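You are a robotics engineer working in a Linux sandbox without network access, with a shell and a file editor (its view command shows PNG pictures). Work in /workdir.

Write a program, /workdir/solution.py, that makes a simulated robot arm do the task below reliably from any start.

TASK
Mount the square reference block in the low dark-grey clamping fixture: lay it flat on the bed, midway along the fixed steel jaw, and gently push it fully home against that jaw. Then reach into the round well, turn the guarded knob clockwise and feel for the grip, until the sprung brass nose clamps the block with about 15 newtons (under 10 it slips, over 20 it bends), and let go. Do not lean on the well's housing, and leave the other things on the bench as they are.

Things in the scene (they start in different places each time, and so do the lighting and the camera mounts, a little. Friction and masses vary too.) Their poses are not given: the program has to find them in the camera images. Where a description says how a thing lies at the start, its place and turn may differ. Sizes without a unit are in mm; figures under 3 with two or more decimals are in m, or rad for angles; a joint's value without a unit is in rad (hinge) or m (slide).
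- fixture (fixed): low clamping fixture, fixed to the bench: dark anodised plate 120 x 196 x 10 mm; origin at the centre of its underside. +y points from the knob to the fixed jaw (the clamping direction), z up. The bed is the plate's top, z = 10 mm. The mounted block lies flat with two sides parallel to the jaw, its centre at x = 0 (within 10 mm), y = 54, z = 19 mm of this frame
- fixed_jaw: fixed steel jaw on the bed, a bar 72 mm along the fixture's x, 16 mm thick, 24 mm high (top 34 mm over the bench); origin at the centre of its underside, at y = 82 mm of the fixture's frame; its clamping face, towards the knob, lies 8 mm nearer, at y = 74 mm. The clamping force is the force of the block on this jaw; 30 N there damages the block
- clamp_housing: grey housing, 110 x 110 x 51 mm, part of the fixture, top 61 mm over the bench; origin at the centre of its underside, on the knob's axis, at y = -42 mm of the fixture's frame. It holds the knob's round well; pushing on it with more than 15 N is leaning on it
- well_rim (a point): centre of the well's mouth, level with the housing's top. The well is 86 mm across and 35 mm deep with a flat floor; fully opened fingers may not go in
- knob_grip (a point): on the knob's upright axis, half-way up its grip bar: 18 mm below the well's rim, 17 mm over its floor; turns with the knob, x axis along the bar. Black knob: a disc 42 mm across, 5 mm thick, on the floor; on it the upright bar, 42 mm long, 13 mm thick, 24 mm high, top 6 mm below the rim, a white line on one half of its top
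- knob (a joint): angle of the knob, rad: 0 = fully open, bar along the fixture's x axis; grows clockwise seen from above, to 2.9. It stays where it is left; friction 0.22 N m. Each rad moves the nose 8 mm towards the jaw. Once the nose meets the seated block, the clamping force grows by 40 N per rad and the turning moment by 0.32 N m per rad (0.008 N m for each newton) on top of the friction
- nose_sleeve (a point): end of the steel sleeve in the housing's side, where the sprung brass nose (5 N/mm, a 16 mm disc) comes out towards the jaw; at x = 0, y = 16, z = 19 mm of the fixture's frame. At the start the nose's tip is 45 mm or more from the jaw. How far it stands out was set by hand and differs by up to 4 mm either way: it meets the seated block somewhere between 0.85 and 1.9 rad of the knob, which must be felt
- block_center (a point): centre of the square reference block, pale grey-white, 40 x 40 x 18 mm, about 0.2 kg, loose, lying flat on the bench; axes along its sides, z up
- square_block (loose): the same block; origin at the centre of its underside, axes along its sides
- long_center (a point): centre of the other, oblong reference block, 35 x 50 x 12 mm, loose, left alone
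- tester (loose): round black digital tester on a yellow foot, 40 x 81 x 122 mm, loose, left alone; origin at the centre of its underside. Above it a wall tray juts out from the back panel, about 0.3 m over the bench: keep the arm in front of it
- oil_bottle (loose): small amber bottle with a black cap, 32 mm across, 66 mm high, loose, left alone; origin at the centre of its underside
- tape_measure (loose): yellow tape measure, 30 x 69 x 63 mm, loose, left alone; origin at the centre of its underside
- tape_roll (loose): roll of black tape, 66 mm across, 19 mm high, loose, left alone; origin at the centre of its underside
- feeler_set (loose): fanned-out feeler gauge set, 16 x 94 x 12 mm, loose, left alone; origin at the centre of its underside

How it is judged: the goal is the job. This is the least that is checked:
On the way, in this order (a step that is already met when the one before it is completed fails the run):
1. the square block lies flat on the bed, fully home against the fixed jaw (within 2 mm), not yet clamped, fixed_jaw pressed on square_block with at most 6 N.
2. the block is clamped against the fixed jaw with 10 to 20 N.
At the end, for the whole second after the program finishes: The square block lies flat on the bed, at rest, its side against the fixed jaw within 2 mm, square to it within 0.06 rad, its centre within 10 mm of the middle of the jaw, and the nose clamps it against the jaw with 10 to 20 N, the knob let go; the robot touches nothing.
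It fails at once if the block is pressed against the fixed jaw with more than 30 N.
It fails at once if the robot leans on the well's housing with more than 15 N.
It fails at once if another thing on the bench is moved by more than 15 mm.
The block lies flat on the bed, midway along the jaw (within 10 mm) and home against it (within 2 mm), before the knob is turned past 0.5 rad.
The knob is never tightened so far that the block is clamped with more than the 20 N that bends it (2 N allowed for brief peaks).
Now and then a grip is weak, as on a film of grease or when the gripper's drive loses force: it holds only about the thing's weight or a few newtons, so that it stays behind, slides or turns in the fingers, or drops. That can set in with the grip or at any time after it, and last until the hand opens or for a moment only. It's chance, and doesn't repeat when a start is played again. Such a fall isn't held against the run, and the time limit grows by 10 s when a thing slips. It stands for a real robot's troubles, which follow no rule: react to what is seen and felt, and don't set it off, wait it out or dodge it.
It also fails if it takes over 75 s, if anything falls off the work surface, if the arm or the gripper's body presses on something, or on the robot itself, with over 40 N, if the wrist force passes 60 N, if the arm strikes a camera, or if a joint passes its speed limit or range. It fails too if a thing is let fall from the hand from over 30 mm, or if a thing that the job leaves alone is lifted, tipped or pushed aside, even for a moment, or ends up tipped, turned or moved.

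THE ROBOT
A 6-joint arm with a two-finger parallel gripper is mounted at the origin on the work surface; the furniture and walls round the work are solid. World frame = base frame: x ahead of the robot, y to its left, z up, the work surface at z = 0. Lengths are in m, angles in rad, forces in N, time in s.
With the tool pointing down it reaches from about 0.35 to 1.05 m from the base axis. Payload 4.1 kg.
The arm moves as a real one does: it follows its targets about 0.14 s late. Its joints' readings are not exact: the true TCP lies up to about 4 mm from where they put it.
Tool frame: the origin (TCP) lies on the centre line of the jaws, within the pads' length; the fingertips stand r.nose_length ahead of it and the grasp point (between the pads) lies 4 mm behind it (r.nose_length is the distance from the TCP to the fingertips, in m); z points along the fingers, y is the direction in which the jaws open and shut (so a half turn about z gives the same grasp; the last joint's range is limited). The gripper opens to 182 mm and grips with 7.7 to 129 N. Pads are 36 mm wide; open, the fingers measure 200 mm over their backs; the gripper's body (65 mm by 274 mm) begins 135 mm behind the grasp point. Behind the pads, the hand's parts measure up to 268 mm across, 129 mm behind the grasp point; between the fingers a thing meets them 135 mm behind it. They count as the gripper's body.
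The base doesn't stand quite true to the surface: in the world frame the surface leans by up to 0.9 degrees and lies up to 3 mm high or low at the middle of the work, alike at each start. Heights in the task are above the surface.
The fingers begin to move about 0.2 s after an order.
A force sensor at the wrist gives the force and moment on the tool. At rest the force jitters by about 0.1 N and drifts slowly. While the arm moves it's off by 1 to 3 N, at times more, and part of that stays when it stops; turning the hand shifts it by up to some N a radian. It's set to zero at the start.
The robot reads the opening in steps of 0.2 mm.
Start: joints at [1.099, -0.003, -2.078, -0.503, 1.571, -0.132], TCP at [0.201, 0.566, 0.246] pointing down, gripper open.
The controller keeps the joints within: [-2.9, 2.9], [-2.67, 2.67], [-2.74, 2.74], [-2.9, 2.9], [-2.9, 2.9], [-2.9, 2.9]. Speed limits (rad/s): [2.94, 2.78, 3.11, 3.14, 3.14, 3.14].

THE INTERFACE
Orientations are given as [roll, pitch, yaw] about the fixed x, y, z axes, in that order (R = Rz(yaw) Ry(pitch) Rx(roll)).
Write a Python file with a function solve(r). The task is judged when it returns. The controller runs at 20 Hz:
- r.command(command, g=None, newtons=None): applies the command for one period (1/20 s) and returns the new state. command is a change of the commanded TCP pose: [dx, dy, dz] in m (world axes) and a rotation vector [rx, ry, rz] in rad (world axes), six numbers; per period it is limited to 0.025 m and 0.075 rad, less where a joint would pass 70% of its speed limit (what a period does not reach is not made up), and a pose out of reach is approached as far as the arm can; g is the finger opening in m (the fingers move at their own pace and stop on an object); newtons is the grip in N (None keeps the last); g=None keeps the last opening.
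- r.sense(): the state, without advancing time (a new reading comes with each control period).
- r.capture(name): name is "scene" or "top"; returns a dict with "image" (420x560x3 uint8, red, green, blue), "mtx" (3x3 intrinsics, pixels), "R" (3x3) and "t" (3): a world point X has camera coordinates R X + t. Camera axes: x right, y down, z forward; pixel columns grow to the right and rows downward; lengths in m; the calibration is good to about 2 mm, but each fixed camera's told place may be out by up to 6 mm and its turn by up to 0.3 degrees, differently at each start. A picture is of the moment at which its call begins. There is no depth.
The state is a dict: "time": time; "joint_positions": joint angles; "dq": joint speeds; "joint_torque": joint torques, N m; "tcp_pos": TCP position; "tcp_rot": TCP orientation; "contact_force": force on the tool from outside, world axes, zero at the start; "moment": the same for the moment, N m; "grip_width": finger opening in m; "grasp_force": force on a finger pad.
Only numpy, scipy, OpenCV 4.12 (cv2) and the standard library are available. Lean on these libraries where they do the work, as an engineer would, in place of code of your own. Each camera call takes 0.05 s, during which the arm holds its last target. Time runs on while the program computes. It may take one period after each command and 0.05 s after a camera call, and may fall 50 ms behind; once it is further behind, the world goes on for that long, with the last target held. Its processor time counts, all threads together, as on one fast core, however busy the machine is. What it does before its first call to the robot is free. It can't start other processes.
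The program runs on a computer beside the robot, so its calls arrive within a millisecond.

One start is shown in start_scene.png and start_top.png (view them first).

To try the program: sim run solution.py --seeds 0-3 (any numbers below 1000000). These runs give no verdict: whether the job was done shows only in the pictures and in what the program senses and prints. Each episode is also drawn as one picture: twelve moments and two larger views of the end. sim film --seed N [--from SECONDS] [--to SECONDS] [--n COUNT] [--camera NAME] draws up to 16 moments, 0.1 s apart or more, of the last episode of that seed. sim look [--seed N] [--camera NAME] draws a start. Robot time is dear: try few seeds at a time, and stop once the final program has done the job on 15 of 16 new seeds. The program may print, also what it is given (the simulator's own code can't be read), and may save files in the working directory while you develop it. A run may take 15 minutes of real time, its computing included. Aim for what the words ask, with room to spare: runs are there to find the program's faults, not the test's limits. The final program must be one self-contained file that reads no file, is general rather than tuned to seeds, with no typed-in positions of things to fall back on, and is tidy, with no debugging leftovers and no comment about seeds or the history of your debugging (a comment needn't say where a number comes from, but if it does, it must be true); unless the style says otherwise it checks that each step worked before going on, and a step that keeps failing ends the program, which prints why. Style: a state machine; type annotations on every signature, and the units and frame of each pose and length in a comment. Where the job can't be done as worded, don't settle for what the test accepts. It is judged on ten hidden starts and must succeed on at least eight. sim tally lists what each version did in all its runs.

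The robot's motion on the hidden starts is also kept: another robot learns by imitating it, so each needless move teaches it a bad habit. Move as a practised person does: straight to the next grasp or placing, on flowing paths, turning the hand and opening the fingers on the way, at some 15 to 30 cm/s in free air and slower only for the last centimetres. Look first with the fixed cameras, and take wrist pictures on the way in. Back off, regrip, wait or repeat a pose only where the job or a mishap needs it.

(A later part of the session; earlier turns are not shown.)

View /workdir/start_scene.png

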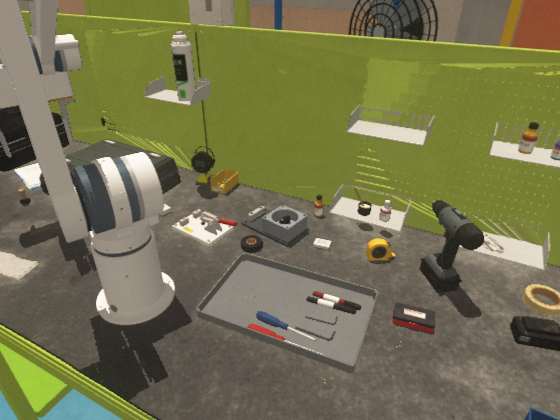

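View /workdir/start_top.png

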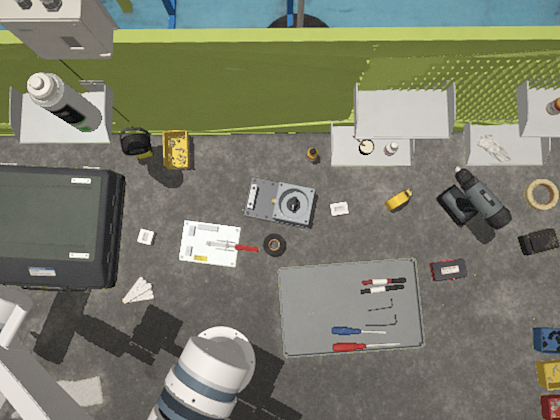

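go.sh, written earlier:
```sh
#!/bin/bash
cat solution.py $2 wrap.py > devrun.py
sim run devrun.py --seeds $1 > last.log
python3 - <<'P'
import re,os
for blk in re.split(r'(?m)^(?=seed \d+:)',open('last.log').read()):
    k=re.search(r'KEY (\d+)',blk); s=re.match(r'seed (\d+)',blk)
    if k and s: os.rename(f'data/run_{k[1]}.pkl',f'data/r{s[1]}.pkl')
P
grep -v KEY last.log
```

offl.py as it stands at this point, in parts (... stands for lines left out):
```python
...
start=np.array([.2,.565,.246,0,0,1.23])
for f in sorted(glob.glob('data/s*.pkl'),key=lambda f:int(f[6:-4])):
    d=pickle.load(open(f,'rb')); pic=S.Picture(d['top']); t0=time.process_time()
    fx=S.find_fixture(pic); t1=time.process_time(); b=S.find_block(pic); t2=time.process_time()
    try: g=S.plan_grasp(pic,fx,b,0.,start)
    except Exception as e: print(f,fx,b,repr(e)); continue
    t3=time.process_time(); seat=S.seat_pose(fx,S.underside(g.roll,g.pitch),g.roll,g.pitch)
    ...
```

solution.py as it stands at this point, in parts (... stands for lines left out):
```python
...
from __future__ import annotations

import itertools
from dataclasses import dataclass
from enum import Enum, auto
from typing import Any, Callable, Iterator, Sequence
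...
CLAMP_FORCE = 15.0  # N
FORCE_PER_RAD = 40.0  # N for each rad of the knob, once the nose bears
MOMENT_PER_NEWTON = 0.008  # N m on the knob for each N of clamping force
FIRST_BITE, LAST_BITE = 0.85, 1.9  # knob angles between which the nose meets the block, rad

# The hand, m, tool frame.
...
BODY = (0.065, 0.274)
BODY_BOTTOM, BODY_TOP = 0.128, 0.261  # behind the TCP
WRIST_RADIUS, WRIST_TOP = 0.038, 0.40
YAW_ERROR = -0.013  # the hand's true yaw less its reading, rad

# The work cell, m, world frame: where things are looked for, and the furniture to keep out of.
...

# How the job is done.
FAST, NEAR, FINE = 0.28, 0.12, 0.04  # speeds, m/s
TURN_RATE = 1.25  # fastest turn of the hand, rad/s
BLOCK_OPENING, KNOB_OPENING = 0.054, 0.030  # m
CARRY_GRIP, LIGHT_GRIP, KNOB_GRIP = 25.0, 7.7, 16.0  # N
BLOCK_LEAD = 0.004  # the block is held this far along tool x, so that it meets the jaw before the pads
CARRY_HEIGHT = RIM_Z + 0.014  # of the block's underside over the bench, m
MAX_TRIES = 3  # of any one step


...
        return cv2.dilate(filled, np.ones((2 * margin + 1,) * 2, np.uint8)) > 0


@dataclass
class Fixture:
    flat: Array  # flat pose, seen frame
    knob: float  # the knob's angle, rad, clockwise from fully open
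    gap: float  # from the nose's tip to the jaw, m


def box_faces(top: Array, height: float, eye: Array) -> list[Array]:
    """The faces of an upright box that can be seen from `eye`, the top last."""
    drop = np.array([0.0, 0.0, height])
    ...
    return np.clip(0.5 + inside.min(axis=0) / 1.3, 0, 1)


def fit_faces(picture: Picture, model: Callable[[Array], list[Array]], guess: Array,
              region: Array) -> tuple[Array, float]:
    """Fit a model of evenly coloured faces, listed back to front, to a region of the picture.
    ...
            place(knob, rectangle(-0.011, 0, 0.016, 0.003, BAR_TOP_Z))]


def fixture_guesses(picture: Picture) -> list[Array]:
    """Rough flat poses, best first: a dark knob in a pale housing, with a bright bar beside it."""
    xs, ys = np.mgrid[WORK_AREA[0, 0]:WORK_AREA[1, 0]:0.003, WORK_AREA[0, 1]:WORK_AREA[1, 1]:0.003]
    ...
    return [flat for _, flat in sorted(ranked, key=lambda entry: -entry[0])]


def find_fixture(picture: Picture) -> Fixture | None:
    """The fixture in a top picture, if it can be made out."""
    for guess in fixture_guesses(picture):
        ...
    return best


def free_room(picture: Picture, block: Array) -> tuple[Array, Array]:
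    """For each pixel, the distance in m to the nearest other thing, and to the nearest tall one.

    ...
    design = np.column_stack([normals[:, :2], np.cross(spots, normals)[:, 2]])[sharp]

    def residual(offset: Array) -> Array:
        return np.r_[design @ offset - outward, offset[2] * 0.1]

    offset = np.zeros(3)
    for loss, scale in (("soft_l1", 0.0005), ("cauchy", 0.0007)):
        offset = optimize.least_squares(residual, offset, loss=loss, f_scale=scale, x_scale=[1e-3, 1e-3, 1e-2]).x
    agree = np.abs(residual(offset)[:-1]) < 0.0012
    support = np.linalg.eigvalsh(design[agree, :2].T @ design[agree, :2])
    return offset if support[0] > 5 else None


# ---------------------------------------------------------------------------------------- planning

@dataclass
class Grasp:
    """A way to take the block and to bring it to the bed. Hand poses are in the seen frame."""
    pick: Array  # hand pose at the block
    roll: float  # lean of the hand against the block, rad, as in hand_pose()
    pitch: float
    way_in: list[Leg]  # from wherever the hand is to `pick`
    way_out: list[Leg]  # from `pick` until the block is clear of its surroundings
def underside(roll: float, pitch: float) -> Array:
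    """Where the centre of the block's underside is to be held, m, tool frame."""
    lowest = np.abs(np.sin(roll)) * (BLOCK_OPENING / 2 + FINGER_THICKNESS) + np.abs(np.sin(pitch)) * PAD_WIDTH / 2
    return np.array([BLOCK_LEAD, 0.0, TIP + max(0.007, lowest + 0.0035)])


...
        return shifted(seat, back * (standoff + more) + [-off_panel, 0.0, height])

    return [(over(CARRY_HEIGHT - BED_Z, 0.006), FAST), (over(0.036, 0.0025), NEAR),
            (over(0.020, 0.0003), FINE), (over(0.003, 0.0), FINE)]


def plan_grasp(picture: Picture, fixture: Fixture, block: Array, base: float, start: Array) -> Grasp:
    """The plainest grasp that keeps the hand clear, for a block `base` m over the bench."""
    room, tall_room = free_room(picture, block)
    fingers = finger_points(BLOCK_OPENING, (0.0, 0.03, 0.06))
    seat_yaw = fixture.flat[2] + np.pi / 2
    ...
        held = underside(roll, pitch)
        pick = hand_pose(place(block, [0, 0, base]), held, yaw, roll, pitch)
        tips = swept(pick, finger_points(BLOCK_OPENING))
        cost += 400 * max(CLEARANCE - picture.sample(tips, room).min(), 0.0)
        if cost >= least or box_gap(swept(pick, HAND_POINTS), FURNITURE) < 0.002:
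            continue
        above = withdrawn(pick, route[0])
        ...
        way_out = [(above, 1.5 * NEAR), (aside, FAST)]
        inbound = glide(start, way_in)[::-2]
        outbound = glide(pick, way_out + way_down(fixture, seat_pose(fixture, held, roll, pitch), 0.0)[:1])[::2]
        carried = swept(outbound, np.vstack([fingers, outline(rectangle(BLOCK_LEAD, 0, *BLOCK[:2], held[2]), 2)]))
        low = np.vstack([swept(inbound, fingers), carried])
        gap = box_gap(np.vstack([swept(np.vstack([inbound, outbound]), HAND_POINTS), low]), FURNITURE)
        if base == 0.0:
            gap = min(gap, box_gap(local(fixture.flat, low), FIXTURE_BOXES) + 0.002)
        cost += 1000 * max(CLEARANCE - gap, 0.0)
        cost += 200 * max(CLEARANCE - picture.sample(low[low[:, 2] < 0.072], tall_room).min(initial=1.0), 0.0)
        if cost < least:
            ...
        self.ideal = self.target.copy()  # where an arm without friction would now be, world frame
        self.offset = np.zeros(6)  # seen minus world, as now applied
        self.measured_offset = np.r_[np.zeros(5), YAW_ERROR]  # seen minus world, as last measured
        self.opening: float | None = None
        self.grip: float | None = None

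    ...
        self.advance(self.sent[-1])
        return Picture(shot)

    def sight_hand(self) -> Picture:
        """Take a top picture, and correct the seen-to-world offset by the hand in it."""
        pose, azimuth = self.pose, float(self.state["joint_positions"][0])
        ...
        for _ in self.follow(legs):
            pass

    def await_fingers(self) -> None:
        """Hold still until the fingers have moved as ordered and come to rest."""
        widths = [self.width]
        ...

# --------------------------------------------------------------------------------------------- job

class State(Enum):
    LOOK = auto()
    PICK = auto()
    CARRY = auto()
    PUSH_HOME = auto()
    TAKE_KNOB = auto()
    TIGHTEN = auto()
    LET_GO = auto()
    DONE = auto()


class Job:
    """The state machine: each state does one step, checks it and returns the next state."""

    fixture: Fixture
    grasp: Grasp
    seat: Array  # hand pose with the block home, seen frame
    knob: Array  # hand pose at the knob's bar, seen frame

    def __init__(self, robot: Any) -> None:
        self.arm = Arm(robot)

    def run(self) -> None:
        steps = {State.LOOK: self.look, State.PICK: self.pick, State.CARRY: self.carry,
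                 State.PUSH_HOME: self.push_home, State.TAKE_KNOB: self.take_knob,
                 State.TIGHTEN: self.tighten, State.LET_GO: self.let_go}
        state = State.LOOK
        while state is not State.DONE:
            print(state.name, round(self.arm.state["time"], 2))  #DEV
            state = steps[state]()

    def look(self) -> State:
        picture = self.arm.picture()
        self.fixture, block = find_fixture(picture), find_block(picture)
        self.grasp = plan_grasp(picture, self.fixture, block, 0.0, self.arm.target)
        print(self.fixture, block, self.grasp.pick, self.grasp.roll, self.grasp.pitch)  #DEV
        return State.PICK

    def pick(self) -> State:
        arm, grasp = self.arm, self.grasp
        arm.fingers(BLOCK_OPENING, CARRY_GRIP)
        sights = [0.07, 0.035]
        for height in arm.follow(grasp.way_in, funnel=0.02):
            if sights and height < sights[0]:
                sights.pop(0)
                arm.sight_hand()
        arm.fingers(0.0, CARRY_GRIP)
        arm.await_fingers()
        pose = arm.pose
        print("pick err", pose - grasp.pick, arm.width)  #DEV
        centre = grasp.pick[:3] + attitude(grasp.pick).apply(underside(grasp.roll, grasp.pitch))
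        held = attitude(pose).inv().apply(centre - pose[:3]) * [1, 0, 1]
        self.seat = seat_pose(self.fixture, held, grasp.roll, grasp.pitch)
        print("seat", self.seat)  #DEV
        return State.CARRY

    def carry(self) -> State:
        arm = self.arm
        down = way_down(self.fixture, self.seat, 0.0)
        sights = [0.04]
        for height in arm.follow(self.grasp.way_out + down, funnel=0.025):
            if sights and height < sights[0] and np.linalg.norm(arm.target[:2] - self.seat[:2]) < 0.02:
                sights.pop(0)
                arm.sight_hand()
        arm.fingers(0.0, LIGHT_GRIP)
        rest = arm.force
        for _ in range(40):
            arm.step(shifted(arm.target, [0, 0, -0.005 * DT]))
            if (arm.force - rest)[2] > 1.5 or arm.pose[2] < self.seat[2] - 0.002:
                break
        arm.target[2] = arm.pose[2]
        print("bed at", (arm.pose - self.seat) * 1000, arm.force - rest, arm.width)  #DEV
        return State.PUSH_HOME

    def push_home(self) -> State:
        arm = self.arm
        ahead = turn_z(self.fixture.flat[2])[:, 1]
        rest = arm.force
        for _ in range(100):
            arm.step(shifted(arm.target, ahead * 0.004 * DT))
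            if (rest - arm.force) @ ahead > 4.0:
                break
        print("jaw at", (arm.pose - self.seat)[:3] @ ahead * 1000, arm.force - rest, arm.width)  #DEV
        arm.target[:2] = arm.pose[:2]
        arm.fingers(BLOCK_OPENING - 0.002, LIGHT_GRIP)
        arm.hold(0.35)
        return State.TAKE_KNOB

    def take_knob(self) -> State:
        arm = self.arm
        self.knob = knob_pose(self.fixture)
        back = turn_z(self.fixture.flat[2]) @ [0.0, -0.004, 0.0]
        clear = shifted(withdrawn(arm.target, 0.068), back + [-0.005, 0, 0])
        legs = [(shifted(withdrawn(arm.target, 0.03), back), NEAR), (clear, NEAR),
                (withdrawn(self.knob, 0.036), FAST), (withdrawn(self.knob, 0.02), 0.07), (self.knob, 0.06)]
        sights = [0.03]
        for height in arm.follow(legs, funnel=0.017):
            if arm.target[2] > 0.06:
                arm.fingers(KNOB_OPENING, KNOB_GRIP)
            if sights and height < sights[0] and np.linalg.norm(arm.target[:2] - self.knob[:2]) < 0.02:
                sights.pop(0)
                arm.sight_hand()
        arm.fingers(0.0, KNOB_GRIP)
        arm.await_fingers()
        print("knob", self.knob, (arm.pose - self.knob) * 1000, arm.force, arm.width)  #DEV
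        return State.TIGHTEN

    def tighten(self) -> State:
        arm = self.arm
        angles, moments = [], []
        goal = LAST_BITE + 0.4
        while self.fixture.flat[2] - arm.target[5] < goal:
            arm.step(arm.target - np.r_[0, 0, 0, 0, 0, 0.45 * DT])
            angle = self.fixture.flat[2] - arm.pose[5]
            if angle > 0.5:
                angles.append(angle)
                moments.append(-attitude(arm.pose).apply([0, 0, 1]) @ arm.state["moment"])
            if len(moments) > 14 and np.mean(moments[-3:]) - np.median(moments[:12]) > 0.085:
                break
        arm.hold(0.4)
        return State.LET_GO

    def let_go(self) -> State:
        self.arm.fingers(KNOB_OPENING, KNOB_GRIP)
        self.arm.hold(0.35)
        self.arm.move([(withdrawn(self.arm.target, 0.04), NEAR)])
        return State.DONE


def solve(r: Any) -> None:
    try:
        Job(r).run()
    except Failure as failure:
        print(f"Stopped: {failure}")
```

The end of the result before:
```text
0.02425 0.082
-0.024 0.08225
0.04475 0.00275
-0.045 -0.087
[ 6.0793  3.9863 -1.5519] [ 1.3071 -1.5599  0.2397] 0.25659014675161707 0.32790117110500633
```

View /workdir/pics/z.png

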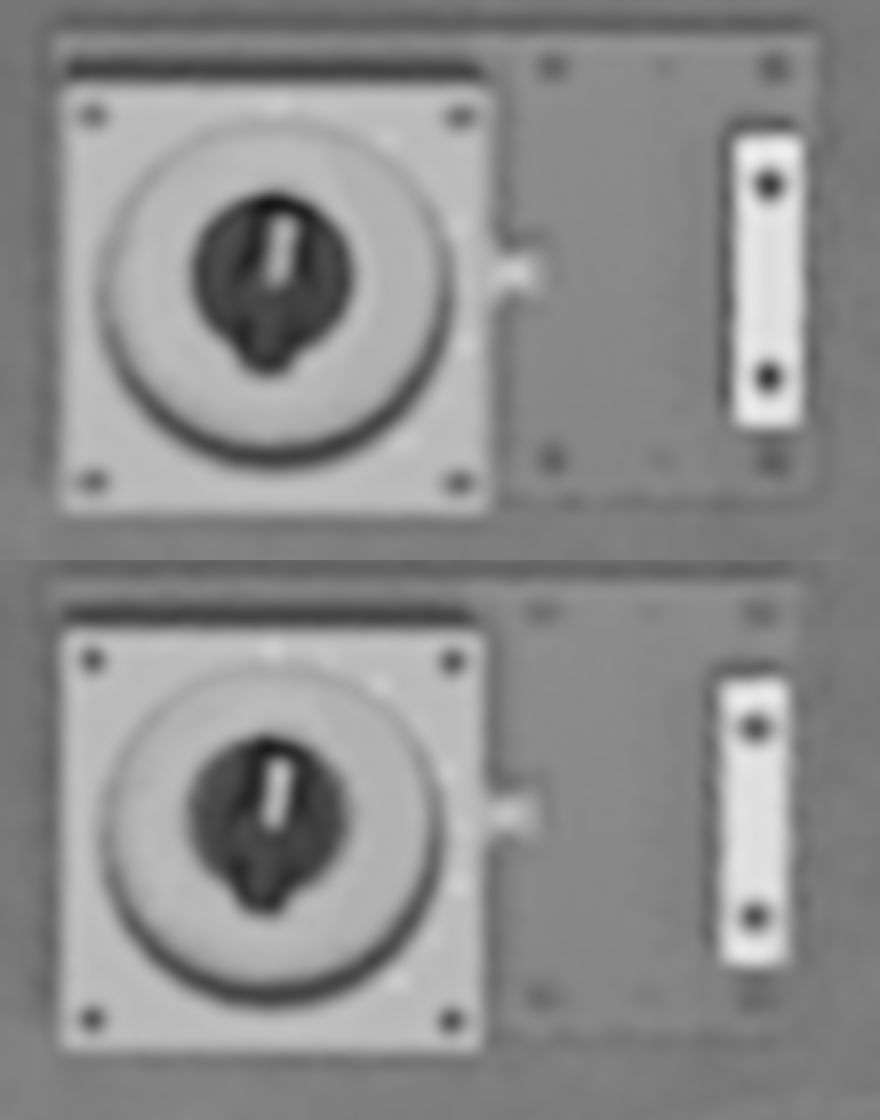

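```bash
cd /workdir; export OMP_NUM_THREADS=1 OPENBLAS_NUM_THREADS=1; cat > ed.py <<'E'
s=open('solution.py').read()
def rep(a,b):
    global s
    assert s.count(a)==1,(s.count(a),a)
    s=s.replace(a,b)
def between(a,b,new):
    global s
    i=s.index(a); j=s.index(b,i) if b else len(s)
    s=s[:i]+new+s[j:]
def save(): open('solution.py','w').write(s)
E
python3 - <<'E'
from ed import *
between("def fit_faces(","def fixture_guesses",'''def fit_faces(picture: Picture, model: Callable[[Array], list[Array]], guesses: Sequence[Array],
              region: Array, backdrop: Picture | None = None) -> tuple[Array, float]:
    """Fit a model of evenly coloured faces, listed back to front, to a region of the picture.

    The parameters are a flat pose and maybe one more angle; the best of the guesses is refined.
    Behind the model lies `backdrop`, or else one even colour. Returns the parameters, and the
    share of the region's contrast that is left unexplained.
    """
    rows, columns = np.nonzero(region)
    pixels, seen = np.column_stack([columns, rows]).astype(float), picture.rgb[rows, columns]
    behind = np.zeros_like(seen) if backdrop is None else backdrop.rgb[rows, columns]

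    def residual(parameters: Array) -> Array:
        free, layers = np.ones(len(pixels)), []
        for face in reversed(model(parameters)):
            layers.append(free * coverage(picture.project(face), pixels))
            free = free - layers[-1]
        shares, wanted = np.array(layers + [free]), seen - free[:, None] * behind
        colours = np.linalg.solve(shares @ shares.T + 1e-3 * np.eye(len(shares)), shares @ wanted)
        return (shares.T @ colours - wanted).ravel()

    guess = min(guesses, key=lambda parameters: np.abs(residual(parameters)).sum())
    unit = np.array([0.001, 0.001, 0.02, 0.1])[:len(guess)]
    origin = guess - 10 * unit  # so that the solver's relative steps are a tenth of a unit
    fit = optimize.least_squares(lambda steps: residual(origin + steps * unit), np.full(len(guess), 10.0),
                                 diff_step=0.01, loss="soft_l1", f_scale=15, max_nfev=12, xtol=2e-3, ftol=1e-3)
    return origin + fit.x * unit, float(np.sqrt(np.mean(fit.fun ** 2)) / seen.std())


def fixture_faces(flat: Array, knob_angle: float, eye: Array) -> list[Array]:
    """Plate, jaw, housing, bolts, well, knob and its white line, back to front, m, seen frame."""
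    knob = [*place(flat, [0, KNOB_Y, 0])[:2], flat[2] - knob_angle]
    bolts = np.vstack([[[-0.024, 0.082, JAW_TOP_Z], [0.024, 0.082, JAW_TOP_Z]], rectangle(0, KNOB_Y, 0.09, 0.09, RIM_Z)])
    return [*box_faces(place(flat, rectangle(0, 0, 0.120, 0.196, BED_Z)), BED_Z, eye),
            *box_faces(place(flat, rectangle(0, 0.082, 0.072, 0.016, JAW_TOP_Z)), JAW_TOP_Z - BED_Z, eye),
            *box_faces(place(flat, rectangle(0, KNOB_Y, 0.110, 0.110, RIM_Z)), RIM_Z - BED_Z, eye),
            *[place(flat, rectangle(x, y, 0.006, 0.006, z)) for x, y, z in bolts],
            place(knob, circle(0.086, RIM_Z)),
            place(knob, circle(0.086, 0.026)),
            place(knob, circle(0.042, 0.031)),
            place(knob, rectangle(0, 0, 0.042, BAR_THICKNESS, BAR_TOP_Z)),
            place(knob, rectangle(-0.011, 0, 0.016, 0.003, BAR_TOP_Z))]


''')
between("def find_fixture(","def free_room",'''def nose_gap(picture: Picture, flat: Array) -> float:
    """Distance, m, from the brass nose's tip to the jaw of the fixture at a flat pose."""
    xs, ys = np.mgrid[-0.005:0.0051:0.0025, 0.014:0.040:0.0005]
    strip = place(flat, np.stack([xs, ys, np.full_like(xs, 0.023)], axis=-1))
    brass = picture.sample(strip, picture.rgb[..., 0] - picture.rgb[..., 2]).mean(axis=0)
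    weight = np.clip(brass - (brass.max() + np.median(brass)) / 2, 1e-9, None)
    return float(max(JAW_FACE_Y - np.average(ys[0], weights=weight) - 0.002, 0.045))


def find_fixture(picture: Picture) -> Fixture | None:
    """The fixture in a top picture, if it can be made out."""
    for guess in fixture_guesses(picture):
        found = np.r_[guess, 0.12]
        for step in (0.04, 0.02):
            knob = place(found, [0, KNOB_Y, 0])
            swung = [np.r_[place([*knob[:2], yaw], [0, -KNOB_Y, 0])[:2], yaw, found[3]]
                     for yaw in found[2] + step * np.arange(-3, 4)]
            region = picture.mask(np.vstack(fixture_faces(found[:3], 0.0, picture.eye)), 1)
            found, misfit = fit_faces(picture, lambda p: fixture_faces(p[:3], p[3], picture.eye), swung, region)
        if misfit < 0.65:
            return Fixture(found[:3], float(np.clip(found[3], 0.0, 0.4)), nose_gap(picture, found))
    return None


def fit_block(picture: Picture, guess: Array, size: Sequence[float], base: float,
              backdrop: Picture | None = None) -> tuple[Array, float]:
    """Flat pose, seen frame, and misfit of a block whose underside is `base` m over the bench."""
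    def model(flat: Array) -> list[Array]:
        return box_faces(place(flat, rectangle(0, 0, size[0], size[1], base + size[2])), size[2], picture.eye)

    return fit_faces(picture, model, [guess], picture.mask(np.vstack(model(guess)), 3), backdrop)


def blobs(picture: Picture, mask: Array) -> Iterator[tuple[Array, Array]]:
    """Flat pose, seen frame, and side lengths, m, of each block-sized patch of a mask, were it a block's top."""
    count, labels, stats, _ = cv2.connectedComponentsWithStats(
        cv2.morphologyEx(mask.astype(np.uint8), cv2.MORPH_OPEN, np.ones((5, 5), np.uint8)))
    for label in range(1, count):
        if 90 < stats[label, cv2.CC_STAT_AREA] < 400:
            top = picture.on_plane(np.argwhere(labels == label)[:, ::-1], BLOCK[2])
            centre, sides, degrees = cv2.minAreaRect(top[:, :2].astype(np.float32))
            if np.all((WORK_AREA[0] < centre) & (centre < WORK_AREA[1])):
                yield np.array([*centre, np.radians(degrees + 90 * (sides[0] > sides[1]))]), np.array(sides)


def support(fixture: Fixture, flat: Array) -> float:
    """Height over the bench, m, of what lies under a block at a flat pose."""
    xy = local(fixture.flat, np.r_[flat[:2], 0.0])[:2]
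    return max([high[2] for low, high in FIXTURE_BOXES if np.all((low[:2] < xy) & (xy < high[:2]))], default=0.0)


def find_block(picture: Picture, fixture: Fixture, first: Picture) -> Block | None:
    """The square block: a pale square on the bench, or one that has appeared since the first picture."""
    fits = []
    pale = cv2.morphologyEx(picture.rgb.min(axis=2), cv2.MORPH_TOPHAT, np.ones((25, 25), np.uint8)) > 55
    for guess, sides in blobs(picture, pale):
        if sides.min() > 0.03 and sides.max() < 0.056 and support(fixture, guess) == 0.0:
            flat, misfit = fit_block(picture, guess, BLOCK, 0.0)
            if misfit < min(0.5, fit_block(picture, guess, OBLONG, 0.0)[1]):
                fits.append((misfit, Block(flat, 0.0)))
    if not fits:
        for guess, _ in blobs(picture, picture.grey - first.grey > 18):
            base = support(fixture, guess)
            guess[:2] = picture.on_plane(picture.project(np.r_[guess[:2], BLOCK[2]])[None], base + BLOCK[2])[0, :2]
            flat, misfit = fit_block(picture, guess, BLOCK, base, first)
            if misfit < 0.6 and picture.sample(place(flat, [[0, 0, base + BLOCK[2]]]))[0] > 150:
                fits.append((misfit, Block(flat, base)))
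    return min(fits, key=lambda fit: fit[0])[1] if fits else None


''')
rep('''def box_faces(''','''@dataclass
class Block:
    flat: Array  # flat pose, seen frame
    base: float  # height of its underside over the bench, m


def box_faces(''')
rep("offset[2] * 0.1]","offset[2] * 0.3]")
rep('''    support = np.linalg.eigvalsh(design[agree, :2].T @ design[agree, :2])
    return offset if support[0] > 5 else None''','''    pinned_both_ways = np.linalg.eigvalsh(design[agree, :2].T @ design[agree, :2])[0] > 5
    return offset if pinned_both_ways else None''')
rep("    return np.array([BLOCK_LEAD, 0.0, TIP + max(0.007, lowest + 0.0035)])","    return np.array([BLOCK_LEAD + 0.025 * max(-pitch, 0.0), 0.0, TIP + max(0.007, lowest + 0.0035)])")
rep("(over(0.003, 0.0), FINE)]","(over(0.002, 0.0), FINE)]")
rep('''def plan_grasp(picture: Picture, fixture: Fixture, block: Array, base: float, start: Array) -> Grasp:
    """The plainest grasp that keeps the hand clear, for a block `base` m over the bench."""
''','''def plan_grasp(picture: Picture, fixture: Fixture, found: Block, start: Array) -> Grasp:
    """The plainest grasp that keeps the hand clear on its way from the hand pose `start` to the bed."""
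    block, base = found.flat, found.base
''')
rep('''        cost += 400 * max(CLEARANCE - picture.sample(tips, room).min(), 0.0)
''','''        if base == 0.0:
            cost += 400 * max(CLEARANCE - picture.sample(tips, room).min(), 0.0)
''')
rep('''        carried = swept(outbound, np.vstack([fingers, outline(rectangle(BLOCK_LEAD, 0, *BLOCK[:2], held[2]), 2)]))
        low = np.vstack([swept(inbound, fingers), carried])
        gap = box_gap(np.vstack([swept(np.vstack([inbound, outbound]), HAND_POINTS), low]), FURNITURE)
        if base == 0.0:
            gap = min(gap, box_gap(local(fixture.flat, low), FIXTURE_BOXES) + 0.002)
''','''        poses = np.vstack([inbound, outbound])
        low = swept(poses, fingers)
        if base == 0.0:
            low = np.vstack([low, swept(outbound, outline(rectangle(*held[:2], *BLOCK[:2], held[2]), 2))])
        gap = min(box_gap(np.vstack([swept(poses, HAND_POINTS), low]), FURNITURE),
                  box_gap(local(fixture.flat, low), FIXTURE_BOXES) + 0.002)
''')
rep("CARRY_HEIGHT = RIM_Z + 0.014","CARRY_HEIGHT = RIM_Z + 0.017")
rep("CARRY_GRIP, LIGHT_GRIP, KNOB_GRIP = 25.0, 7.7, 16.0  # N","CARRY_GRIP, LIGHT_GRIP, KNOB_GRIP = 20.0, 7.7, 16.0  # N")
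rep("TURN_RATE = 1.25  # fastest turn of the hand, rad/s\n","CREEP = 0.005  # speed when feeling for a contact, m/s\nTURN_RATE, KNOB_RATE = 1.25, 0.6  # turning speeds of the hand when free and at the knob, rad/s\n")
rep("YAW_ERROR =","SENSOR_BACK = 0.27  # the force sensor, behind the TCP\nYAW_ERROR =")
rep("MAX_TRIES = 3","MAX_TRIES = 4")
rep("FIRST_BITE,","KNOB_FRICTION = 0.22  # N m\nFIRST_BITE,")
between("    def sight_hand(","    def await_fingers",'''    def sight_hand(self) -> None:
        """Take a top picture, and correct the seen-to-world offset by the hand in it."""
        pose, azimuth = self.pose, float(self.state["joint_positions"][0])
        error = find_hand(self.picture(), pose, azimuth)
        if error is not None:
            self.measured_offset[[0, 1, 5]] += error
            self.sighted = True
        print("sight", round(self.state["time"], 2), None if error is None else error * 1000, self.measured_offset[[0, 1, 5]] * 1000)  #DEV

    def follow(self, legs: Sequence[Leg], sights: Sequence[float] = ()) -> Iterator[float]:
        """Glide along legs, yielding after each period the distance, m, still to go.

        The hand is sighted on the move at each of the distances to go in `sights`.
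        """
        path, due = glide(self.target, legs), sorted(sights)
        to_go = np.cumsum(np.linalg.norm(np.diff(path[::-1, :3], axis=0, prepend=path[-1:, :3]), axis=1))[::-1]
        for target, distance in zip(path, to_go):
            if due and distance < due[-1]:
                due.pop()
                self.sight_hand()  # takes the place of one period
            else:
                self.step(target)
            if np.linalg.norm(self.force) > 30.0:
                raise Failure("the hand ran into something")
            yield float(distance)

    def move(self, legs: Sequence[Leg]) -> None:
        for _ in self.follow(legs):
            pass

''')
rep("        self.opening: float | None = None","        self.sighted = False\n        self.opening: float | None = None")
between("    def await_fingers(","# -----",'''    def await_grip(self) -> None:
        """Hold still until the fingers, ordered shut, have come to rest."""
        widths = [self.width]
        while len(widths) < 20 and not (widths[-1] < widths[0] - 0.002 and np.ptp(widths[-2:]) < 0.0003):
            self.step(self.target)
            widths.append(self.width)

    def release(self, opening: float) -> None:
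        """Open the fingers to a width in m, holding still until they have let go."""
        self.opening = opening
        for _ in range(20):
            self.step(self.target)
            if self.width > opening - 0.005:
                break


class KnobFeel:
    """Finds, from the wrench on the turning hand, the knob's angle at which the nose meets the block.

    The knob's moment is its friction, plus a ramp of known slope from that angle on. Side forces add
    to it through the small error in where its axis is taken to be, which is fitted along with it.
    """

    def __init__(self, axis: Array) -> None:
        self.axis = axis  # a point on the knob's axis, m, seen frame
        self.samples: list[Array] = []  # [angle, moment, force x, force y]

    def add(self, angle: float, pose: Array, force: Array, moment: Array) -> None:
        """Record the knob's angle, rad, the hand pose, seen frame, and the sensor's wrench, world axes."""
        sensor = withdrawn(pose, SENSOR_BACK)[:3]
        self.samples.append(np.r_[angle, moment[2] + np.cross(sensor - self.axis, force)[2], force[:2]])

    def bite(self) -> float:
        """The likeliest angle of first contact, rad; infinite while no ramp stands out."""
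        if len(self.samples) < 6:
            return np.inf
        data = np.array(self.samples)
        bites = np.r_[np.arange(FIRST_BITE - 0.15, LAST_BITE + 0.15, 0.005), np.inf]
        ramps = FORCE_PER_RAD * MOMENT_PER_NEWTON * np.maximum(data[:, :1] - bites, 0.0)
        priors = np.diag([1.0, 10.0, 10.0])  # on the friction's error and on the axis's, against N m of misfit
        design = np.vstack([np.column_stack([np.ones(len(data)), data[:, 2:]]), priors])
        wanted = np.vstack([data[:, 1:2] - KNOB_FRICTION - ramps, np.zeros((3, len(bites)))])
        misfits = np.linalg.lstsq(design, wanted, rcond=None)[1]
        return float(bites[np.argmin(misfits)]) if misfits.min() < misfits[-1] - 0.06 ** 2 else np.inf


''')
between("class State(Enum)",None,'''class State(Enum):
    LOOK = auto()
    PICK = auto()
    LAY_DOWN = auto()
    PUSH_HOME = auto()
    TAKE_KNOB = auto()
    TIGHTEN = auto()
    LET_GO = auto()
    DONE = auto()
    # Only after a mishap:
    STAND_BACK = auto()
    LOOK_AGAIN = auto()
    REGRIP_BLOCK = auto()
    REGRIP_KNOB = auto()


class Job:
    """The state machine: each state does one step, checks it and returns the next state."""

    first: Picture  # the bench as it was at the start
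    fixture: Fixture
    grasp: Grasp
    seat: Array  # hand pose with the held block home, seen frame
    approach: list[Leg]  # from where the hand is to the start of the way down to the bed
    unloaded: Array  # force reading with the hand empty, N, world axes
    feel: KnobFeel

    def __init__(self, robot: Any) -> None:
        self.arm = Arm(robot)
        self.sidestep = 0.0  # change of the way down towards the jaw, m
        self.disturbed = False  # whether the block has moved in the fingers since it was picked
        self.tries: Counter[State] = Counter()
        self.trouble = ""  # the last thing that went wrong

    def run(self) -> None:
        state = State.LOOK
        while state is not State.DONE:
            self.tries[state] += 1
            if self.tries[state] > MAX_TRIES:
                raise Failure(f"{state.name} was tried {MAX_TRIES} times; last trouble: {self.trouble}")
            print(state.name, round(self.arm.state["time"], 2))  #DEV
            state = getattr(self, state.name.lower())()

    def mishap(self, trouble: str, remedy: State) -> State:
        print(f"{self.arm.state['time']:.1f} s: {trouble}")
        self.trouble = trouble
        return remedy

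    def holds_block(self) -> bool:
        return BLOCK[0] - 0.004 < self.arm.width < BLOCK[0] + 0.004

    def towards_jaw(self, distance: float) -> Array:
        """A vector along the fixture's y, m, world axes."""
        return distance * turn_z(self.fixture.flat[2])[:, 1]

    def way_up(self) -> list[Leg]:
        """Legs that take the open fingers out from between the jaw and the housing."""
        back = self.towards_jaw(-0.003)
        return [(shifted(withdrawn(self.arm.target, 0.03), back), NEAR),
                (shifted(withdrawn(self.arm.target, 0.068), back + [-0.005, 0.0, 0.0]), NEAR)]

    def look(self) -> State:
        """Find the fixture and the block, and plan the grasp."""
        self.first = self.arm.picture()
        fixture = find_fixture(self.first)
        if fixture is None:
            return self.mishap("the fixture was not found", State.LOOK)
        block = find_block(self.first, fixture, self.first)
        if block is None:
            return self.mishap("the square block was not found", State.LOOK)
        self.fixture, self.grasp = fixture, plan_grasp(self.first, fixture, block, self.arm.target)
        print(self.fixture, block, self.grasp.pick[5], self.grasp.roll, self.grasp.pitch)  #DEV
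        return State.PICK

    def pick(self) -> State:
        """Go to the block and close on it."""
        arm, grasp = self.arm, self.grasp
        arm.fingers(BLOCK_OPENING, CARRY_GRIP)
        for to_go in arm.follow(grasp.way_in, sights=(0.075, 0.04)):
            if to_go < 0.022 and not arm.sighted:
                return self.mishap("the hand was not made out in the top picture", State.STAND_BACK)
            if to_go < 0.002:
                arm.fingers(0.0, CARRY_GRIP)
        self.unloaded = arm.force
        arm.await_grip()
        if not self.holds_block():
            return self.mishap("the fingers did not close on the block", State.STAND_BACK)
        pose = arm.pose
        print("pick err", (pose - grasp.pick) * 1000, arm.width)  #DEV
        centre = grasp.pick[:3] + attitude(grasp.pick).apply(underside(grasp.roll, grasp.pitch))
        held = attitude(pose).inv().apply(centre - pose[:3]) * [1, 0, 1]  # the fingers centre it along y
        self.seat = seat_pose(self.fixture, held, grasp.roll, grasp.pitch)
        self.approach, self.sidestep, self.disturbed = grasp.way_out, 0.0, False
        return State.LAY_DOWN

    def lay_down(self) -> State:
        """Carry the block over, and lower it between jaw and nose until the bed is felt."""
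        arm = self.arm
        down = way_down(self.fixture, self.seat, self.sidestep)
        legs = self.approach + down if self.approach else [(shifted(arm.pose, [0, 0, 0.01]), NEAR)] + down[1:]
        for to_go in arm.follow(legs, sights=(0.045,) if self.approach else ()):
            if not self.holds_block():
                return self.mishap("the block slipped out of the fingers", State.STAND_BACK)
            if to_go < 0.06:
                arm.fingers(0.0, LIGHT_GRIP)  # so that it yields if it meets anything
            if to_go < 0.03 and (arm.force - self.unloaded)[2] > 3.0:
                break
        early = arm.pose[2] - self.seat[2]
        if early > 0.013:
            on_jaw = early > (JAW_TOP_Z + NOSE_TOP_Z) / 2 - BED_Z - 0.0015
            self.sidestep += -0.002 if on_jaw else 0.002
            self.approach, self.disturbed = [], True
            return self.mishap(f"the block caught on the {'jaw' if on_jaw else 'nose'}", State.LAY_DOWN)
        if (arm.force - self.unloaded)[2] > 3.0 and early > 0.0025:
            arm.move([(down[-1][0], FINE / 2)])
            return self.mishap("the block met the bed early: it has slid or turned", State.REGRIP_BLOCK)
        while (arm.force - self.unloaded)[2] < 0.0:
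            if arm.target[2] < self.seat[2] - 0.002:
                return self.mishap("the bed was not felt", State.REGRIP_BLOCK)
            arm.step(shifted(arm.target, [0.0, 0.0, -CREEP * DT]))
        arm.target[2] = arm.pose[2]
        print("bed at", (arm.pose - self.seat) * 1000, arm.force - self.unloaded, arm.width)  #DEV
        return State.PUSH_HOME

    def push_home(self) -> State:
        """Slide the block along the bed until the jaw pushes back, and let go of it."""
        arm, ahead = self.arm, self.towards_jaw(1.0)
        pads = finger_points(BLOCK[0], (0.0, 0.02))
        while True:
            load = arm.force - self.unloaded
            if -load @ ahead > 3.5 + 0.5 * max(load[2], 0.0):  # more than the bed's friction
                break
            if local(self.fixture.flat, swept(arm.target, pads))[:, 1].max() > JAW_FACE_Y - 0.0015:
                return self.mishap("the jaw was not felt", State.REGRIP_BLOCK)
            arm.step(shifted(arm.target, ahead * CREEP * DT))
        short = (self.seat - arm.pose)[:3] @ ahead
        print("jaw at", -short * 1000, load, arm.width)  #DEV
        arm.target[:2] = arm.pose[:2]
        if not self.holds_block():
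            return self.mishap("the block is no longer square in the fingers", State.STAND_BACK)
        arm.release(BLOCK_OPENING)
        if self.disturbed or short > 0.003:
            return self.mishap("the block's seat needs a look", State.STAND_BACK)
        return State.TAKE_KNOB

    def take_knob(self) -> State:
        """Reach into the well with the fingers part open, and close on the bar."""
        arm, knob = self.arm, knob_pose(self.fixture)
        legs = self.way_up() if arm.target[2] < RIM_Z else []
        legs += [(withdrawn(knob, 0.036), FAST), (withdrawn(knob, 0.02), 0.07), (knob, 0.06)]
        for to_go in arm.follow(legs, sights=(0.04,)):
            if arm.pose[2] > RIM_Z and to_go > 0.02:
                arm.fingers(KNOB_OPENING, KNOB_GRIP)
            if to_go < 0.002:
                arm.fingers(0.0, KNOB_GRIP)
        self.unloaded = arm.force
        arm.await_grip()
        print("knob", knob, (arm.pose - knob) * 1000, arm.force, arm.width)  #DEV
        self.feel = KnobFeel(place(self.fixture.flat, [0.0, KNOB_Y, 0.0]))
        return State.TIGHTEN

    def tighten(self) -> State:
        """Turn the knob, giving way to side forces, until the felt clamping force is the wanted one."""
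        arm, rate, goal = self.arm, 0.0, np.inf
        angle = start = self.fixture.flat[2] - arm.pose[5]
        while angle < goal - 0.025:
            if not 0.010 < arm.width < 0.0195 or arm.state["grasp_force"] < 0.5 * KNOB_GRIP:
                return self.mishap("the grip on the knob is not firm", State.REGRIP_KNOB)
            if angle > LAST_BITE + 0.3 and goal == np.inf:
                raise Failure("the nose was not felt to meet the block")
            pose, force, target = arm.pose, arm.force - self.unloaded, arm.target.copy()
            rate = np.clip((goal - (self.fixture.flat[2] - target[5])) / 0.15, 0.0, min(rate + 0.2, KNOB_RATE))
            target[5] -= rate * DT
            target[:2] += 0.3 * (pose[:2] + force[:2] / 10000.0 - target[:2])
            arm.step(target)
            before, angle = angle, self.fixture.flat[2] - arm.pose[5]
            if angle > start + 0.06 and angle - before > 0.1 * DT:
                self.feel.add(angle, arm.pose, arm.force, arm.state["moment"])
                goal = self.feel.bite() + CLAMP_FORCE / FORCE_PER_RAD
            elif rate == 0.0:
                break
        clamping = FORCE_PER_RAD * (angle - self.feel.bite())
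        print("bite", self.feel.bite(), "gap says", (self.fixture.gap - .04) / .008 + self.fixture.knob)  #DEV
        if not 12.0 < clamping < 18.0:
            raise Failure(f"the clamping force came out at {clamping:.1f} N")
        print(f"Clamped with about {clamping:.1f} N, by feel")
        return State.LET_GO

    def let_go(self) -> State:
        """Open the fingers and take them out of the well."""
        self.arm.release(KNOB_OPENING)
        self.arm.move([(withdrawn(self.arm.target, 0.04), NEAR)])
        if np.linalg.norm(self.arm.force - self.unloaded) > 5.0:
            raise Failure("the hand is still touching something")
        return State.DONE

    def stand_back(self) -> State:
        """Take the hand up and out of the top camera's view of where the block may be."""
        arm, grasp = self.arm, self.grasp
        if arm.width > BLOCK[0] - 0.004:
            arm.release(BLOCK_OPENING)
        arm.fingers(BLOCK_OPENING, CARRY_GRIP)
        here, aside = arm.target, grasp.way_out[-1][0]
        if np.linalg.norm(here[:3] - grasp.pick[:3]) < np.linalg.norm(aside[:3] - grasp.pick[:3]):
            legs = grasp.way_out if here[2] < grasp.way_out[0][0][2] else grasp.way_out[1:]
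        else:
            legs = self.way_up() if here[2] < RIM_Z + 0.01 else []
        side = here[1] + (0.24 if here[1] < -0.07 else -0.24)
        arm.move(legs + [(np.array([0.40, side, 0.13, 0.0, 0.0, np.clip(here[5], 0.0, 1.8)]), FAST)])
        return State.LOOK_AGAIN

    def look_again(self) -> State:
        """See where the block has got to: home, or somewhere to pick it from."""
        picture = self.arm.picture()
        block = find_block(picture, self.fixture, self.first)
        if block is None:
            return self.mishap("the block is not to be seen lying flat", State.STAND_BACK)
        x, y, _ = local(self.fixture.flat, np.r_[block.flat[:2], 0.0])
        skew = (block.flat[2] - self.fixture.flat[2] + np.pi / 4) % (np.pi / 2) - np.pi / 4
        print("again", block, x, y - SEAT_Y, skew)  #DEV
        if abs(x) < 0.007 and abs(y - SEAT_Y) < 0.0015 and abs(skew) < 0.05:
            return State.TAKE_KNOB
        self.grasp = plan_grasp(picture, self.fixture, block, self.arm.target)
        return State.PICK

    def regrip_block(self) -> State:
        """Let the block settle on the bed, and take it afresh, well back from its front face."""
        arm, grasp = self.arm, self.grasp
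        self.disturbed = True
        arm.release(BLOCK_OPENING)
        lean = -float((turn_z(-self.seat[5]) @ np.r_[self.seat[3:5], 0.0])[0])
        self.seat = seat_pose(self.fixture, underside(lean, grasp.pitch), lean, grasp.pitch)
        arm.move([(shifted(self.seat, self.towards_jaw(-0.006)), FINE)])
        self.unloaded = arm.force
        arm.fingers(0.0, LIGHT_GRIP)
        arm.await_grip()
        if not self.holds_block():
            return self.mishap("the block is not between the fingers", State.STAND_BACK)
        return State.PUSH_HOME

    def regrip_knob(self) -> State:
        """Open the fingers and close them on the bar afresh."""
        self.arm.target[5] = self.arm.pose[5]
        self.arm.release(KNOB_OPENING)
        self.arm.fingers(0.0, KNOB_GRIP)
        self.arm.await_grip()
        return State.TIGHTEN


def solve(r: Any) -> None:
    try:
        Job(r).run()
    except Failure as failure:
        print(f"Stopped: {failure}")
''')
rep("from dataclasses import","from collections import Counter\nfrom dataclasses import")
save()
E
sed -i 's/b=S.find_block(pic);/B=S.find_block(pic,fx,pic); b=B.flat;/; s/fx,b,0.,start/fx,B,start/' offl.py; python3 offl.py; sed -i 's/H=.285/H=.27/' kn.py;  ./go.sh 3,4,6,12,15,8 | grep -v drawn
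```

```text
0 [ 0.511 -0.121 -0.294] k 0.04 gap 48.7 [ 0.486 -0.296  1.186] yaw 1.19 roll 0.18 pitch 0.00 out [-0.012  0.005  0.074] seat lean 0.18 knob lean 0.00 t 0.33 0.15 0.11
1 [ 0.546 -0.121  0.267] k 0.16 gap 51.7 [ 0.391 -0.374  1.271] yaw 1.27 roll 0.09 pitch 0.00 out [-0.006  0.002  0.075] seat lean 0.09 knob lean 0.10 t 0.32 0.15 0.09
2 [ 0.543 -0.091 -0.243] k 0.15 gap 50.3 [ 0.444 -0.245  2.925] yaw 1.35 roll 0.08 pitch 0.00 out [-0.006  0.001  0.075] seat lean 0.08 knob lean 0.00 t 0.32 0.22 0.09
3 [ 0.569 -0.05   0.057] k 0.17 gap 48.1 [ 0.521 -0.492  2.407] yaw 0.84 roll 0.09 pitch 0.08 out [-0.123  0.06   0.034] seat lean 0.16 knob lean 0.20 t 0.31 0.12 0.92
4 [ 0.545 -0.088 -0.255] k 0.15 gap 45.8 [ 0.503 -0.239  0.853] yaw 0.85 roll 0.09 pitch 0.00 out [-0.005  0.004  0.075] seat lean 0.09 knob lean 0.00 t 0.34 0.13 0.09
5 [ 0.544 -0.125 -0.13 ] k 0.18 gap 46.0 [0.517 0.035 2.354] yaw 0.78 roll 0.05 pitch 0.00 out [-0.003  0.003  0.075] seat lean 0.05 knob lean 0.00 t 0.27 0.12 0.09
6 [ 0.533 -0.09  -0.073] k 0.20 gap 47.1 [0.503 0.226 1.732] yaw 1.73 roll 0.00 pitch 0.00 out [-0.12  -0.06   0.034] seat lean 0.00 knob lean 0.00 t 0.33 0.14 0.14
7 [ 0.553 -0.102 -0.161] k 0.10 gap 50.4 [ 0.378 -0.325  0.6  ] yaw 0.60 roll 0.12 pitch 0.00 out [-0.005  0.007  0.074] seat lean 0.12 knob lean 0.02 t 0.28 0.14 0.10
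8 [ 0.563 -0.1    0.176] k 0.08 gap 48.1 [0.474 0.182 2.754] yaw 1.18 roll 0.07 pitch 0.00 out [-0.005  0.002  0.075] seat lean 0.07 knob lean 0.19 t 0.29 0.12 0.09
9 [ 0.505 -0.143  0.164] k 0.21 gap 46.1 [0.47  0.204 0.418] yaw 0.42 roll 0.00 pitch 0.00 out [0.    0.    0.075] seat lean 0.00 knob lean 0.00 t 0.31 0.14 0.13
10 [ 0.526 -0.175 -0.212] k 0.13 gap 47.3 [ 0.396 -0.207  0.656] yaw 0.66 roll 0.00 pitch 0.00 out [0.    0.    0.075] seat lean 0.00 knob lean 0.00 t 0.24 0.11 0.09
11 [ 0.484 -0.069 -0.277] k 0.05 gap 52.9 [0.392 0.189 1.105] yaw 2.68 roll 0.00 pitch 0.00 out [0.    0.    0.075] seat lean 0.00 knob lean 0.00 t 0.41 0.12 0.12
12 [ 0.577 -0.033 -0.195] k 0.06 gap 51.0 [ 0.502 -0.217  0.826] yaw 0.83 roll 0.18 pitch 0.00 out [-0.01   0.009  0.074] seat lean 0.27 knob lean 0.18 t 0.34 0.13 0.10
13 [ 0.502 -0.033 -0.144] k 0.10 gap 47.6 [ 0.533 -0.204  1.452] yaw 1.45 roll 0.00 pitch 0.00 out [0.    0.    0.075] seat lean 0.00 knob lean 0.00 t 0.28 0.15 0.09
14 [ 0.477 -0.207  0.225] k 0.10 gap 50.5 [0.529 0.056 2.566] yaw 1.00 roll 0.00 pitch 0.00 out [0.    0.    0.075] seat lean 0.00 knob lean 0.00 t 0.29 0.15 0.10
15 [ 0.576 -0.109 -0.268] k 0.18 gap 52.9 [0.55  0.218 0.596] yaw 0.60 roll -0.09 pitch 0.16 out [-0.122 -0.064  0.034] seat lean 0.30 knob lean 0.15 t 0.32 0.18 0.71
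seed 3: ran (20.91 s, 0.56 s of it while the program computed)
  peaks (forces smoothed over 0.04 s; joint_speed as a share of its limit): {'wrist_N': 41.29, 'joint_speed': 0.37}
  printed:
    LOOK 0.0
    Fixture(flat=array([ 0.569 , -0.0495,  0.0567]), knob=0.1691035745627717, gap=0.04810796774210639) Block(flat=array([ 0.5208, -0.4921,  2.4074]), base=0.0) 0.8365824818141179 0.09 0.08
    PICK 0.05
    sight 5.26 [-0.7998 -6.8272  0.0892] [ -0.7998  -6.8272 -12.9108]
    sight 5.56 [-0.1315 -0.0676 -0.0211] [ -0.9312  -6.8948 -12.9319]
    pick err [ 2.3163 -0.3353  2.2966  0.7578  2.1849  0.1498] 0.039963
    LAY_DOWN 6.61
    sight 9.26 [1.418  0.0931 0.4572] [  0.4867  -6.8016 -12.4748]
    bed at [ 1.5227 -3.6729  3.8654  0.8017  3.8187 -0.2543] [-0.7165 -0.0541  0.559 ] 0.039963
    PUSH_HOME 10.41
    jaw at -1.9300882606088345 [ 0.2671 -3.7551 -2.2265] 0.039963
    TAKE_KNOB 11.41
    sight 13.51 [ 0.0418  0.1477 -2.1653] [  0.5285  -6.6539 -14.6401]
    knob [ 0.5711 -0.0915  0.0483 -0.     -0.2    -0.1124] [ 3.5249 -0.1851  3.153   6.5627 -3.1997 -2.1437] [ 1.9701 14.3402 -1.9091] 0.012936
    TIGHTEN 14.56
    17.1 s: the grip on the knob is not firm
    REGRIP_KNOB 17.06
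    TIGHTEN 17.76
    bite 1.4200000000000006 gap says 1.1825995423260705
    Clamped with about 14.1 N, by feel
    LET_GO 18.46
seed 4: ran (16.67 s, 0.23 s of it while the program computed)
  peaks (forces smoothed over 0.04 s; joint_speed as a share of its limit): {'wrist_N': 7.25, 'joint_speed': 0.36}
  printed:
    LOOK 0.0
    Fixture(flat=array([ 0.5445, -0.0882, -0.2546]), knob=0.1453445134816499, gap=0.04575443470515579) Block(flat=array([ 0.5025, -0.2393,  0.8534]), base=0.0) 0.8534236194174897 0.08999999999999998 0.0
    PICK 0.05
    sight 3.62 [-7.7455 -1.1538 -0.1938] [ -7.7455  -1.1538 -13.1938]
    sight 3.92 [-0.8679  1.1515  0.128 ] [ -8.6134  -0.0023 -13.0657]
    pick err [ 0.0608  0.4553  0.0862  1.3463 -0.4645  0.0235] 0.040425
    LAY_DOWN 4.92
    sight 6.47 [ 1.4257 -3.4426 -0.3532] [ -7.1877  -3.445  -13.419 ]
    bed at [-1.6521 -2.7596 -0.4189 -0.0083  1.2139 -0.2229] [-0.9072  0.2513  2.7373] 0.040656
    PUSH_HOME 8.12
    jaw at -1.3640796293858917 [-1.288  -3.8206 -2.5749] 0.040656
    TAKE_KNOB 8.88
    sight 10.93 [ 0.5574  0.652  -8.7129] [ -6.6303  -2.793  -22.1318]
    knob [ 0.534  -0.1288  0.0482  0.      0.     -0.3999] [-1.1626 -0.7258 -0.0644 -0.5435  0.6749 -2.6429] [ 0.2881 -2.8553 -1.3396] 0.012936
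    TIGHTEN 12.03
    bite 0.9200000000000002 gap says 0.8646488516261237
    Clamped with about 14.3 N, by feel
    LET_GO 14.22
seed 6: ran (17.19 s, 0.24 s of it while the program computed)
  peaks (forces smoothed over 0.04 s; joint_speed as a share of its limit): {'wrist_N': 25.69, 'joint_speed': 0.39}
  printed:
    LOOK 0.0
    Fixture(flat=array([ 0.5334, -0.0896, -0.0733]), knob=0.19630501598071637, gap=0.04710508038318493) Block(flat=array([0.5033, 0.2259, 1.7322]), base=0.0) 1.7322421907220678 0.0 0.0
    PICK 0.05
    sight 3.09 [ 0.4385 -4.6552  0.0729] [  0.4385  -4.6552 -12.9271]
    sight 3.39 [-0.239  -0.1538 -0.0734] [  0.1995  -4.809  -13.0005]
    pick err [ 1.071   0.7942  0.9475  2.0027 -1.3176 -0.0295] 0.039963
    LAY_DOWN 4.44
    sight 6.39 [-0.7885  0.4219 -0.6519] [ -0.589   -4.3871 -13.6524]
    bed at [-0.2811 -3.0653  0.4587 -0.1664  0.4541  1.0164] [-1.5056  0.4664  1.9931] 0.039963
    PUSH_HOME 7.99
    jaw at 0.35406126473038235 [ -0.2448 -13.0106  -3.8688] 0.039963
    TAKE_KNOB 9.14
    sight 11.24 [-0.3722  0.3857  0.3016] [ -0.9612  -4.0013 -13.3508]
    knob [ 0.5303 -0.1315  0.0483  0.      0.     -0.2696] [-0.9971 -0.4383 -0.0753  0.209   0.3034 -2.0362] [2.0648 9.766  2.3628] 0.012936
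    TIGHTEN 12.34
    bite 1.0800000000000003 gap says 1.0844400638788323
    Clamped with about 14.1 N, by feel
    LET_GO 14.74
seed 12: ran (18.51 s, 0.21 s of it while the program computed)
  peaks (forces smoothed over 0.04 s; joint_speed as a share of its limit): {'wrist_N': 25.1, 'joint_speed': 0.35}
  printed:
    LOOK 0.0
    Fixture(flat=array([ 0.5774, -0.0334, -0.1955]), knob=0.06166254049583897, gap=0.05100207722169199) Block(flat=array([ 0.5018, -0.2168,  0.8261]), base=0.0) 0.8261448460812095 0.18 0.0
    PICK 0.05
    sight 3.51 [-1.7544 -0.3473 -0.2232] [ -1.7544  -0.3473 -13.2232]
    sight 3.81 [-0.294   0.0712 -0.7141] [ -2.0484  -0.2761 -13.9373]
    pick err [ 0.0259  0.2021  0.08    1.169  -0.2981 -0.317 ] 0.040425
    LAY_DOWN 4.76
    sight 6.41 [ 2.4752 -1.2546 -0.1266] [  0.4268  -1.5307 -14.0639]
    bed at [-0.4978 -3.4593 -0.1086  0.3853 -0.7989  0.6937] [-0.2446 -0.0119  0.5784] 0.040887
    PUSH_HOME 8.21
    jaw at 0.17572238328688927 [-1.2971 -4.0916 -1.9149] 0.040887
    TAKE_KNOB 9.51
    sight 11.51 [-0.6872  1.121  -6.6524] [ -0.2604  -0.4097 -20.7163]
    knob [ 0.5689 -0.0746  0.0484 -0.     -0.18   -0.2572] [ 0.1111 -1.4143  0.7807 -1.4408 -1.2589 -2.4058] [ -3.816  -10.3791  -0.2211] 0.013167
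    TIGHTEN 12.61
    bite 1.5300000000000007 gap says 1.4369221932073377
    Clamped with about 14.3 N, by feel
    LET_GO 16.06
seed 15: ran (19.73 s, 0.58 s of it while the program computed)
  peaks (forces smoothed over 0.04 s; joint_speed as a share of its limit): {'wrist_N': 24.57, 'joint_speed': 0.43}
  printed:
    LOOK 0.0
    Fixture(flat=array([ 0.5758, -0.109 , -0.268 ]), knob=0.18447493389441372, gap=0.052943278923560405) Block(flat=array([0.5505, 0.2176, 0.596 ]), base=0.0) 0.5959856224784019 -0.09 0.16
    PICK 0.05
    sight 3.48 [-0.3604 -0.0964 -4.6733] [ -0.3604  -0.0964 -17.6733]
    sight 3.78 [-0.3677 -0.181  -1.5151] [ -0.7281  -0.2774 -19.1885]
    pick err [ 0.2686  0.0737  0.4522 -0.0699 -0.8374 -0.0361] 0.039963
    LAY_DOWN 4.78
    sight 6.78 [0.4674 1.2858 0.0883] [ -0.2607   1.0084 -19.1002]
    bed at [-0.6841 -3.2313 -0.0891 -0.0569 -0.6121  1.2733] [-0.653   0.1047  0.6525] 0.040194
    PUSH_HOME 8.58
    jaw at 2.329496404126953 [-1.6293 -3.3965 -2.3083] 0.040194
    TAKE_KNOB 10.38
    sight 12.48 [-0.4593 -0.6394 19.6614] [-0.72    0.369   0.5612]
    knob [ 0.5644 -0.1495  0.048  -0.     -0.15   -0.4525] [ 0.054  -1.2834  0.8282 -0.5211 -1.7015 -2.5727] [ 4.3019 11.5368  0.6456] 0.013398
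    TIGHTEN 13.58
    bite 1.850000000000001 gap says 1.8023847993394644
    Clamped with about 14.1 N, by feel
    LET_GO 17.28
seed 8: ran (16.81 s, 0.26 s of it while the program computed)
  peaks (forces smoothed over 0.04 s; joint_speed as a share of its limit): {'wrist_N': 21.03, 'joint_speed': 0.38}
  printed:
    LOOK 0.0
    Fixture(flat=array([ 0.5626, -0.1002,  0.1763]), knob=0.07638157596652739, gap=0.04811050257327047) Block(flat=array([0.4742, 0.1818, 2.7544]), base=0.0) 1.1836399018924157 0.07 0.0
    PICK 0.05
    sight 2.46 [ 1.3323 -5.1649 -3.689 ] [  1.3323  -5.1649 -16.689 ]
    sight 2.71 [-0.0223 -0.3136 -0.6373] [  1.31    -5.4784 -17.3263]
    pick err [-1.1709 -0.1035 -0.3781 -0.7717  1.5265  0.6571] 0.040194
    LAY_DOWN 3.71
    sight 5.46 [-2.1736  0.0194 -0.6393] [ -0.8636  -5.459  -17.9656]
    bed at [ 0.0355 -2.7905  0.1484  1.1485  1.033   1.2738] [-0.8475  0.236   4.1143] 0.040425
    PUSH_HOME 7.06
    jaw at 1.7178127956998794 [  1.5423 -11.9627   5.8299] 0.040425
    TAKE_KNOB 8.56
    sight 10.56 [0.3773 0.4023 2.6159] [ -0.4863  -5.0567 -15.3497]
    knob [ 0.5697 -0.1415  0.0481 -0.     -0.19    0.0999] [ 1.2632 -0.1422  1.2343  4.0374 -4.2772 -2.8161] [-15.2982  12.9596   4.7263] 0.012936
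    TIGHTEN 11.66
    bite 1.1750000000000003 gap says 1.0901943976253363
    Clamped with about 14.2 N, by feel
    LET_GO 14.36
6 run
```

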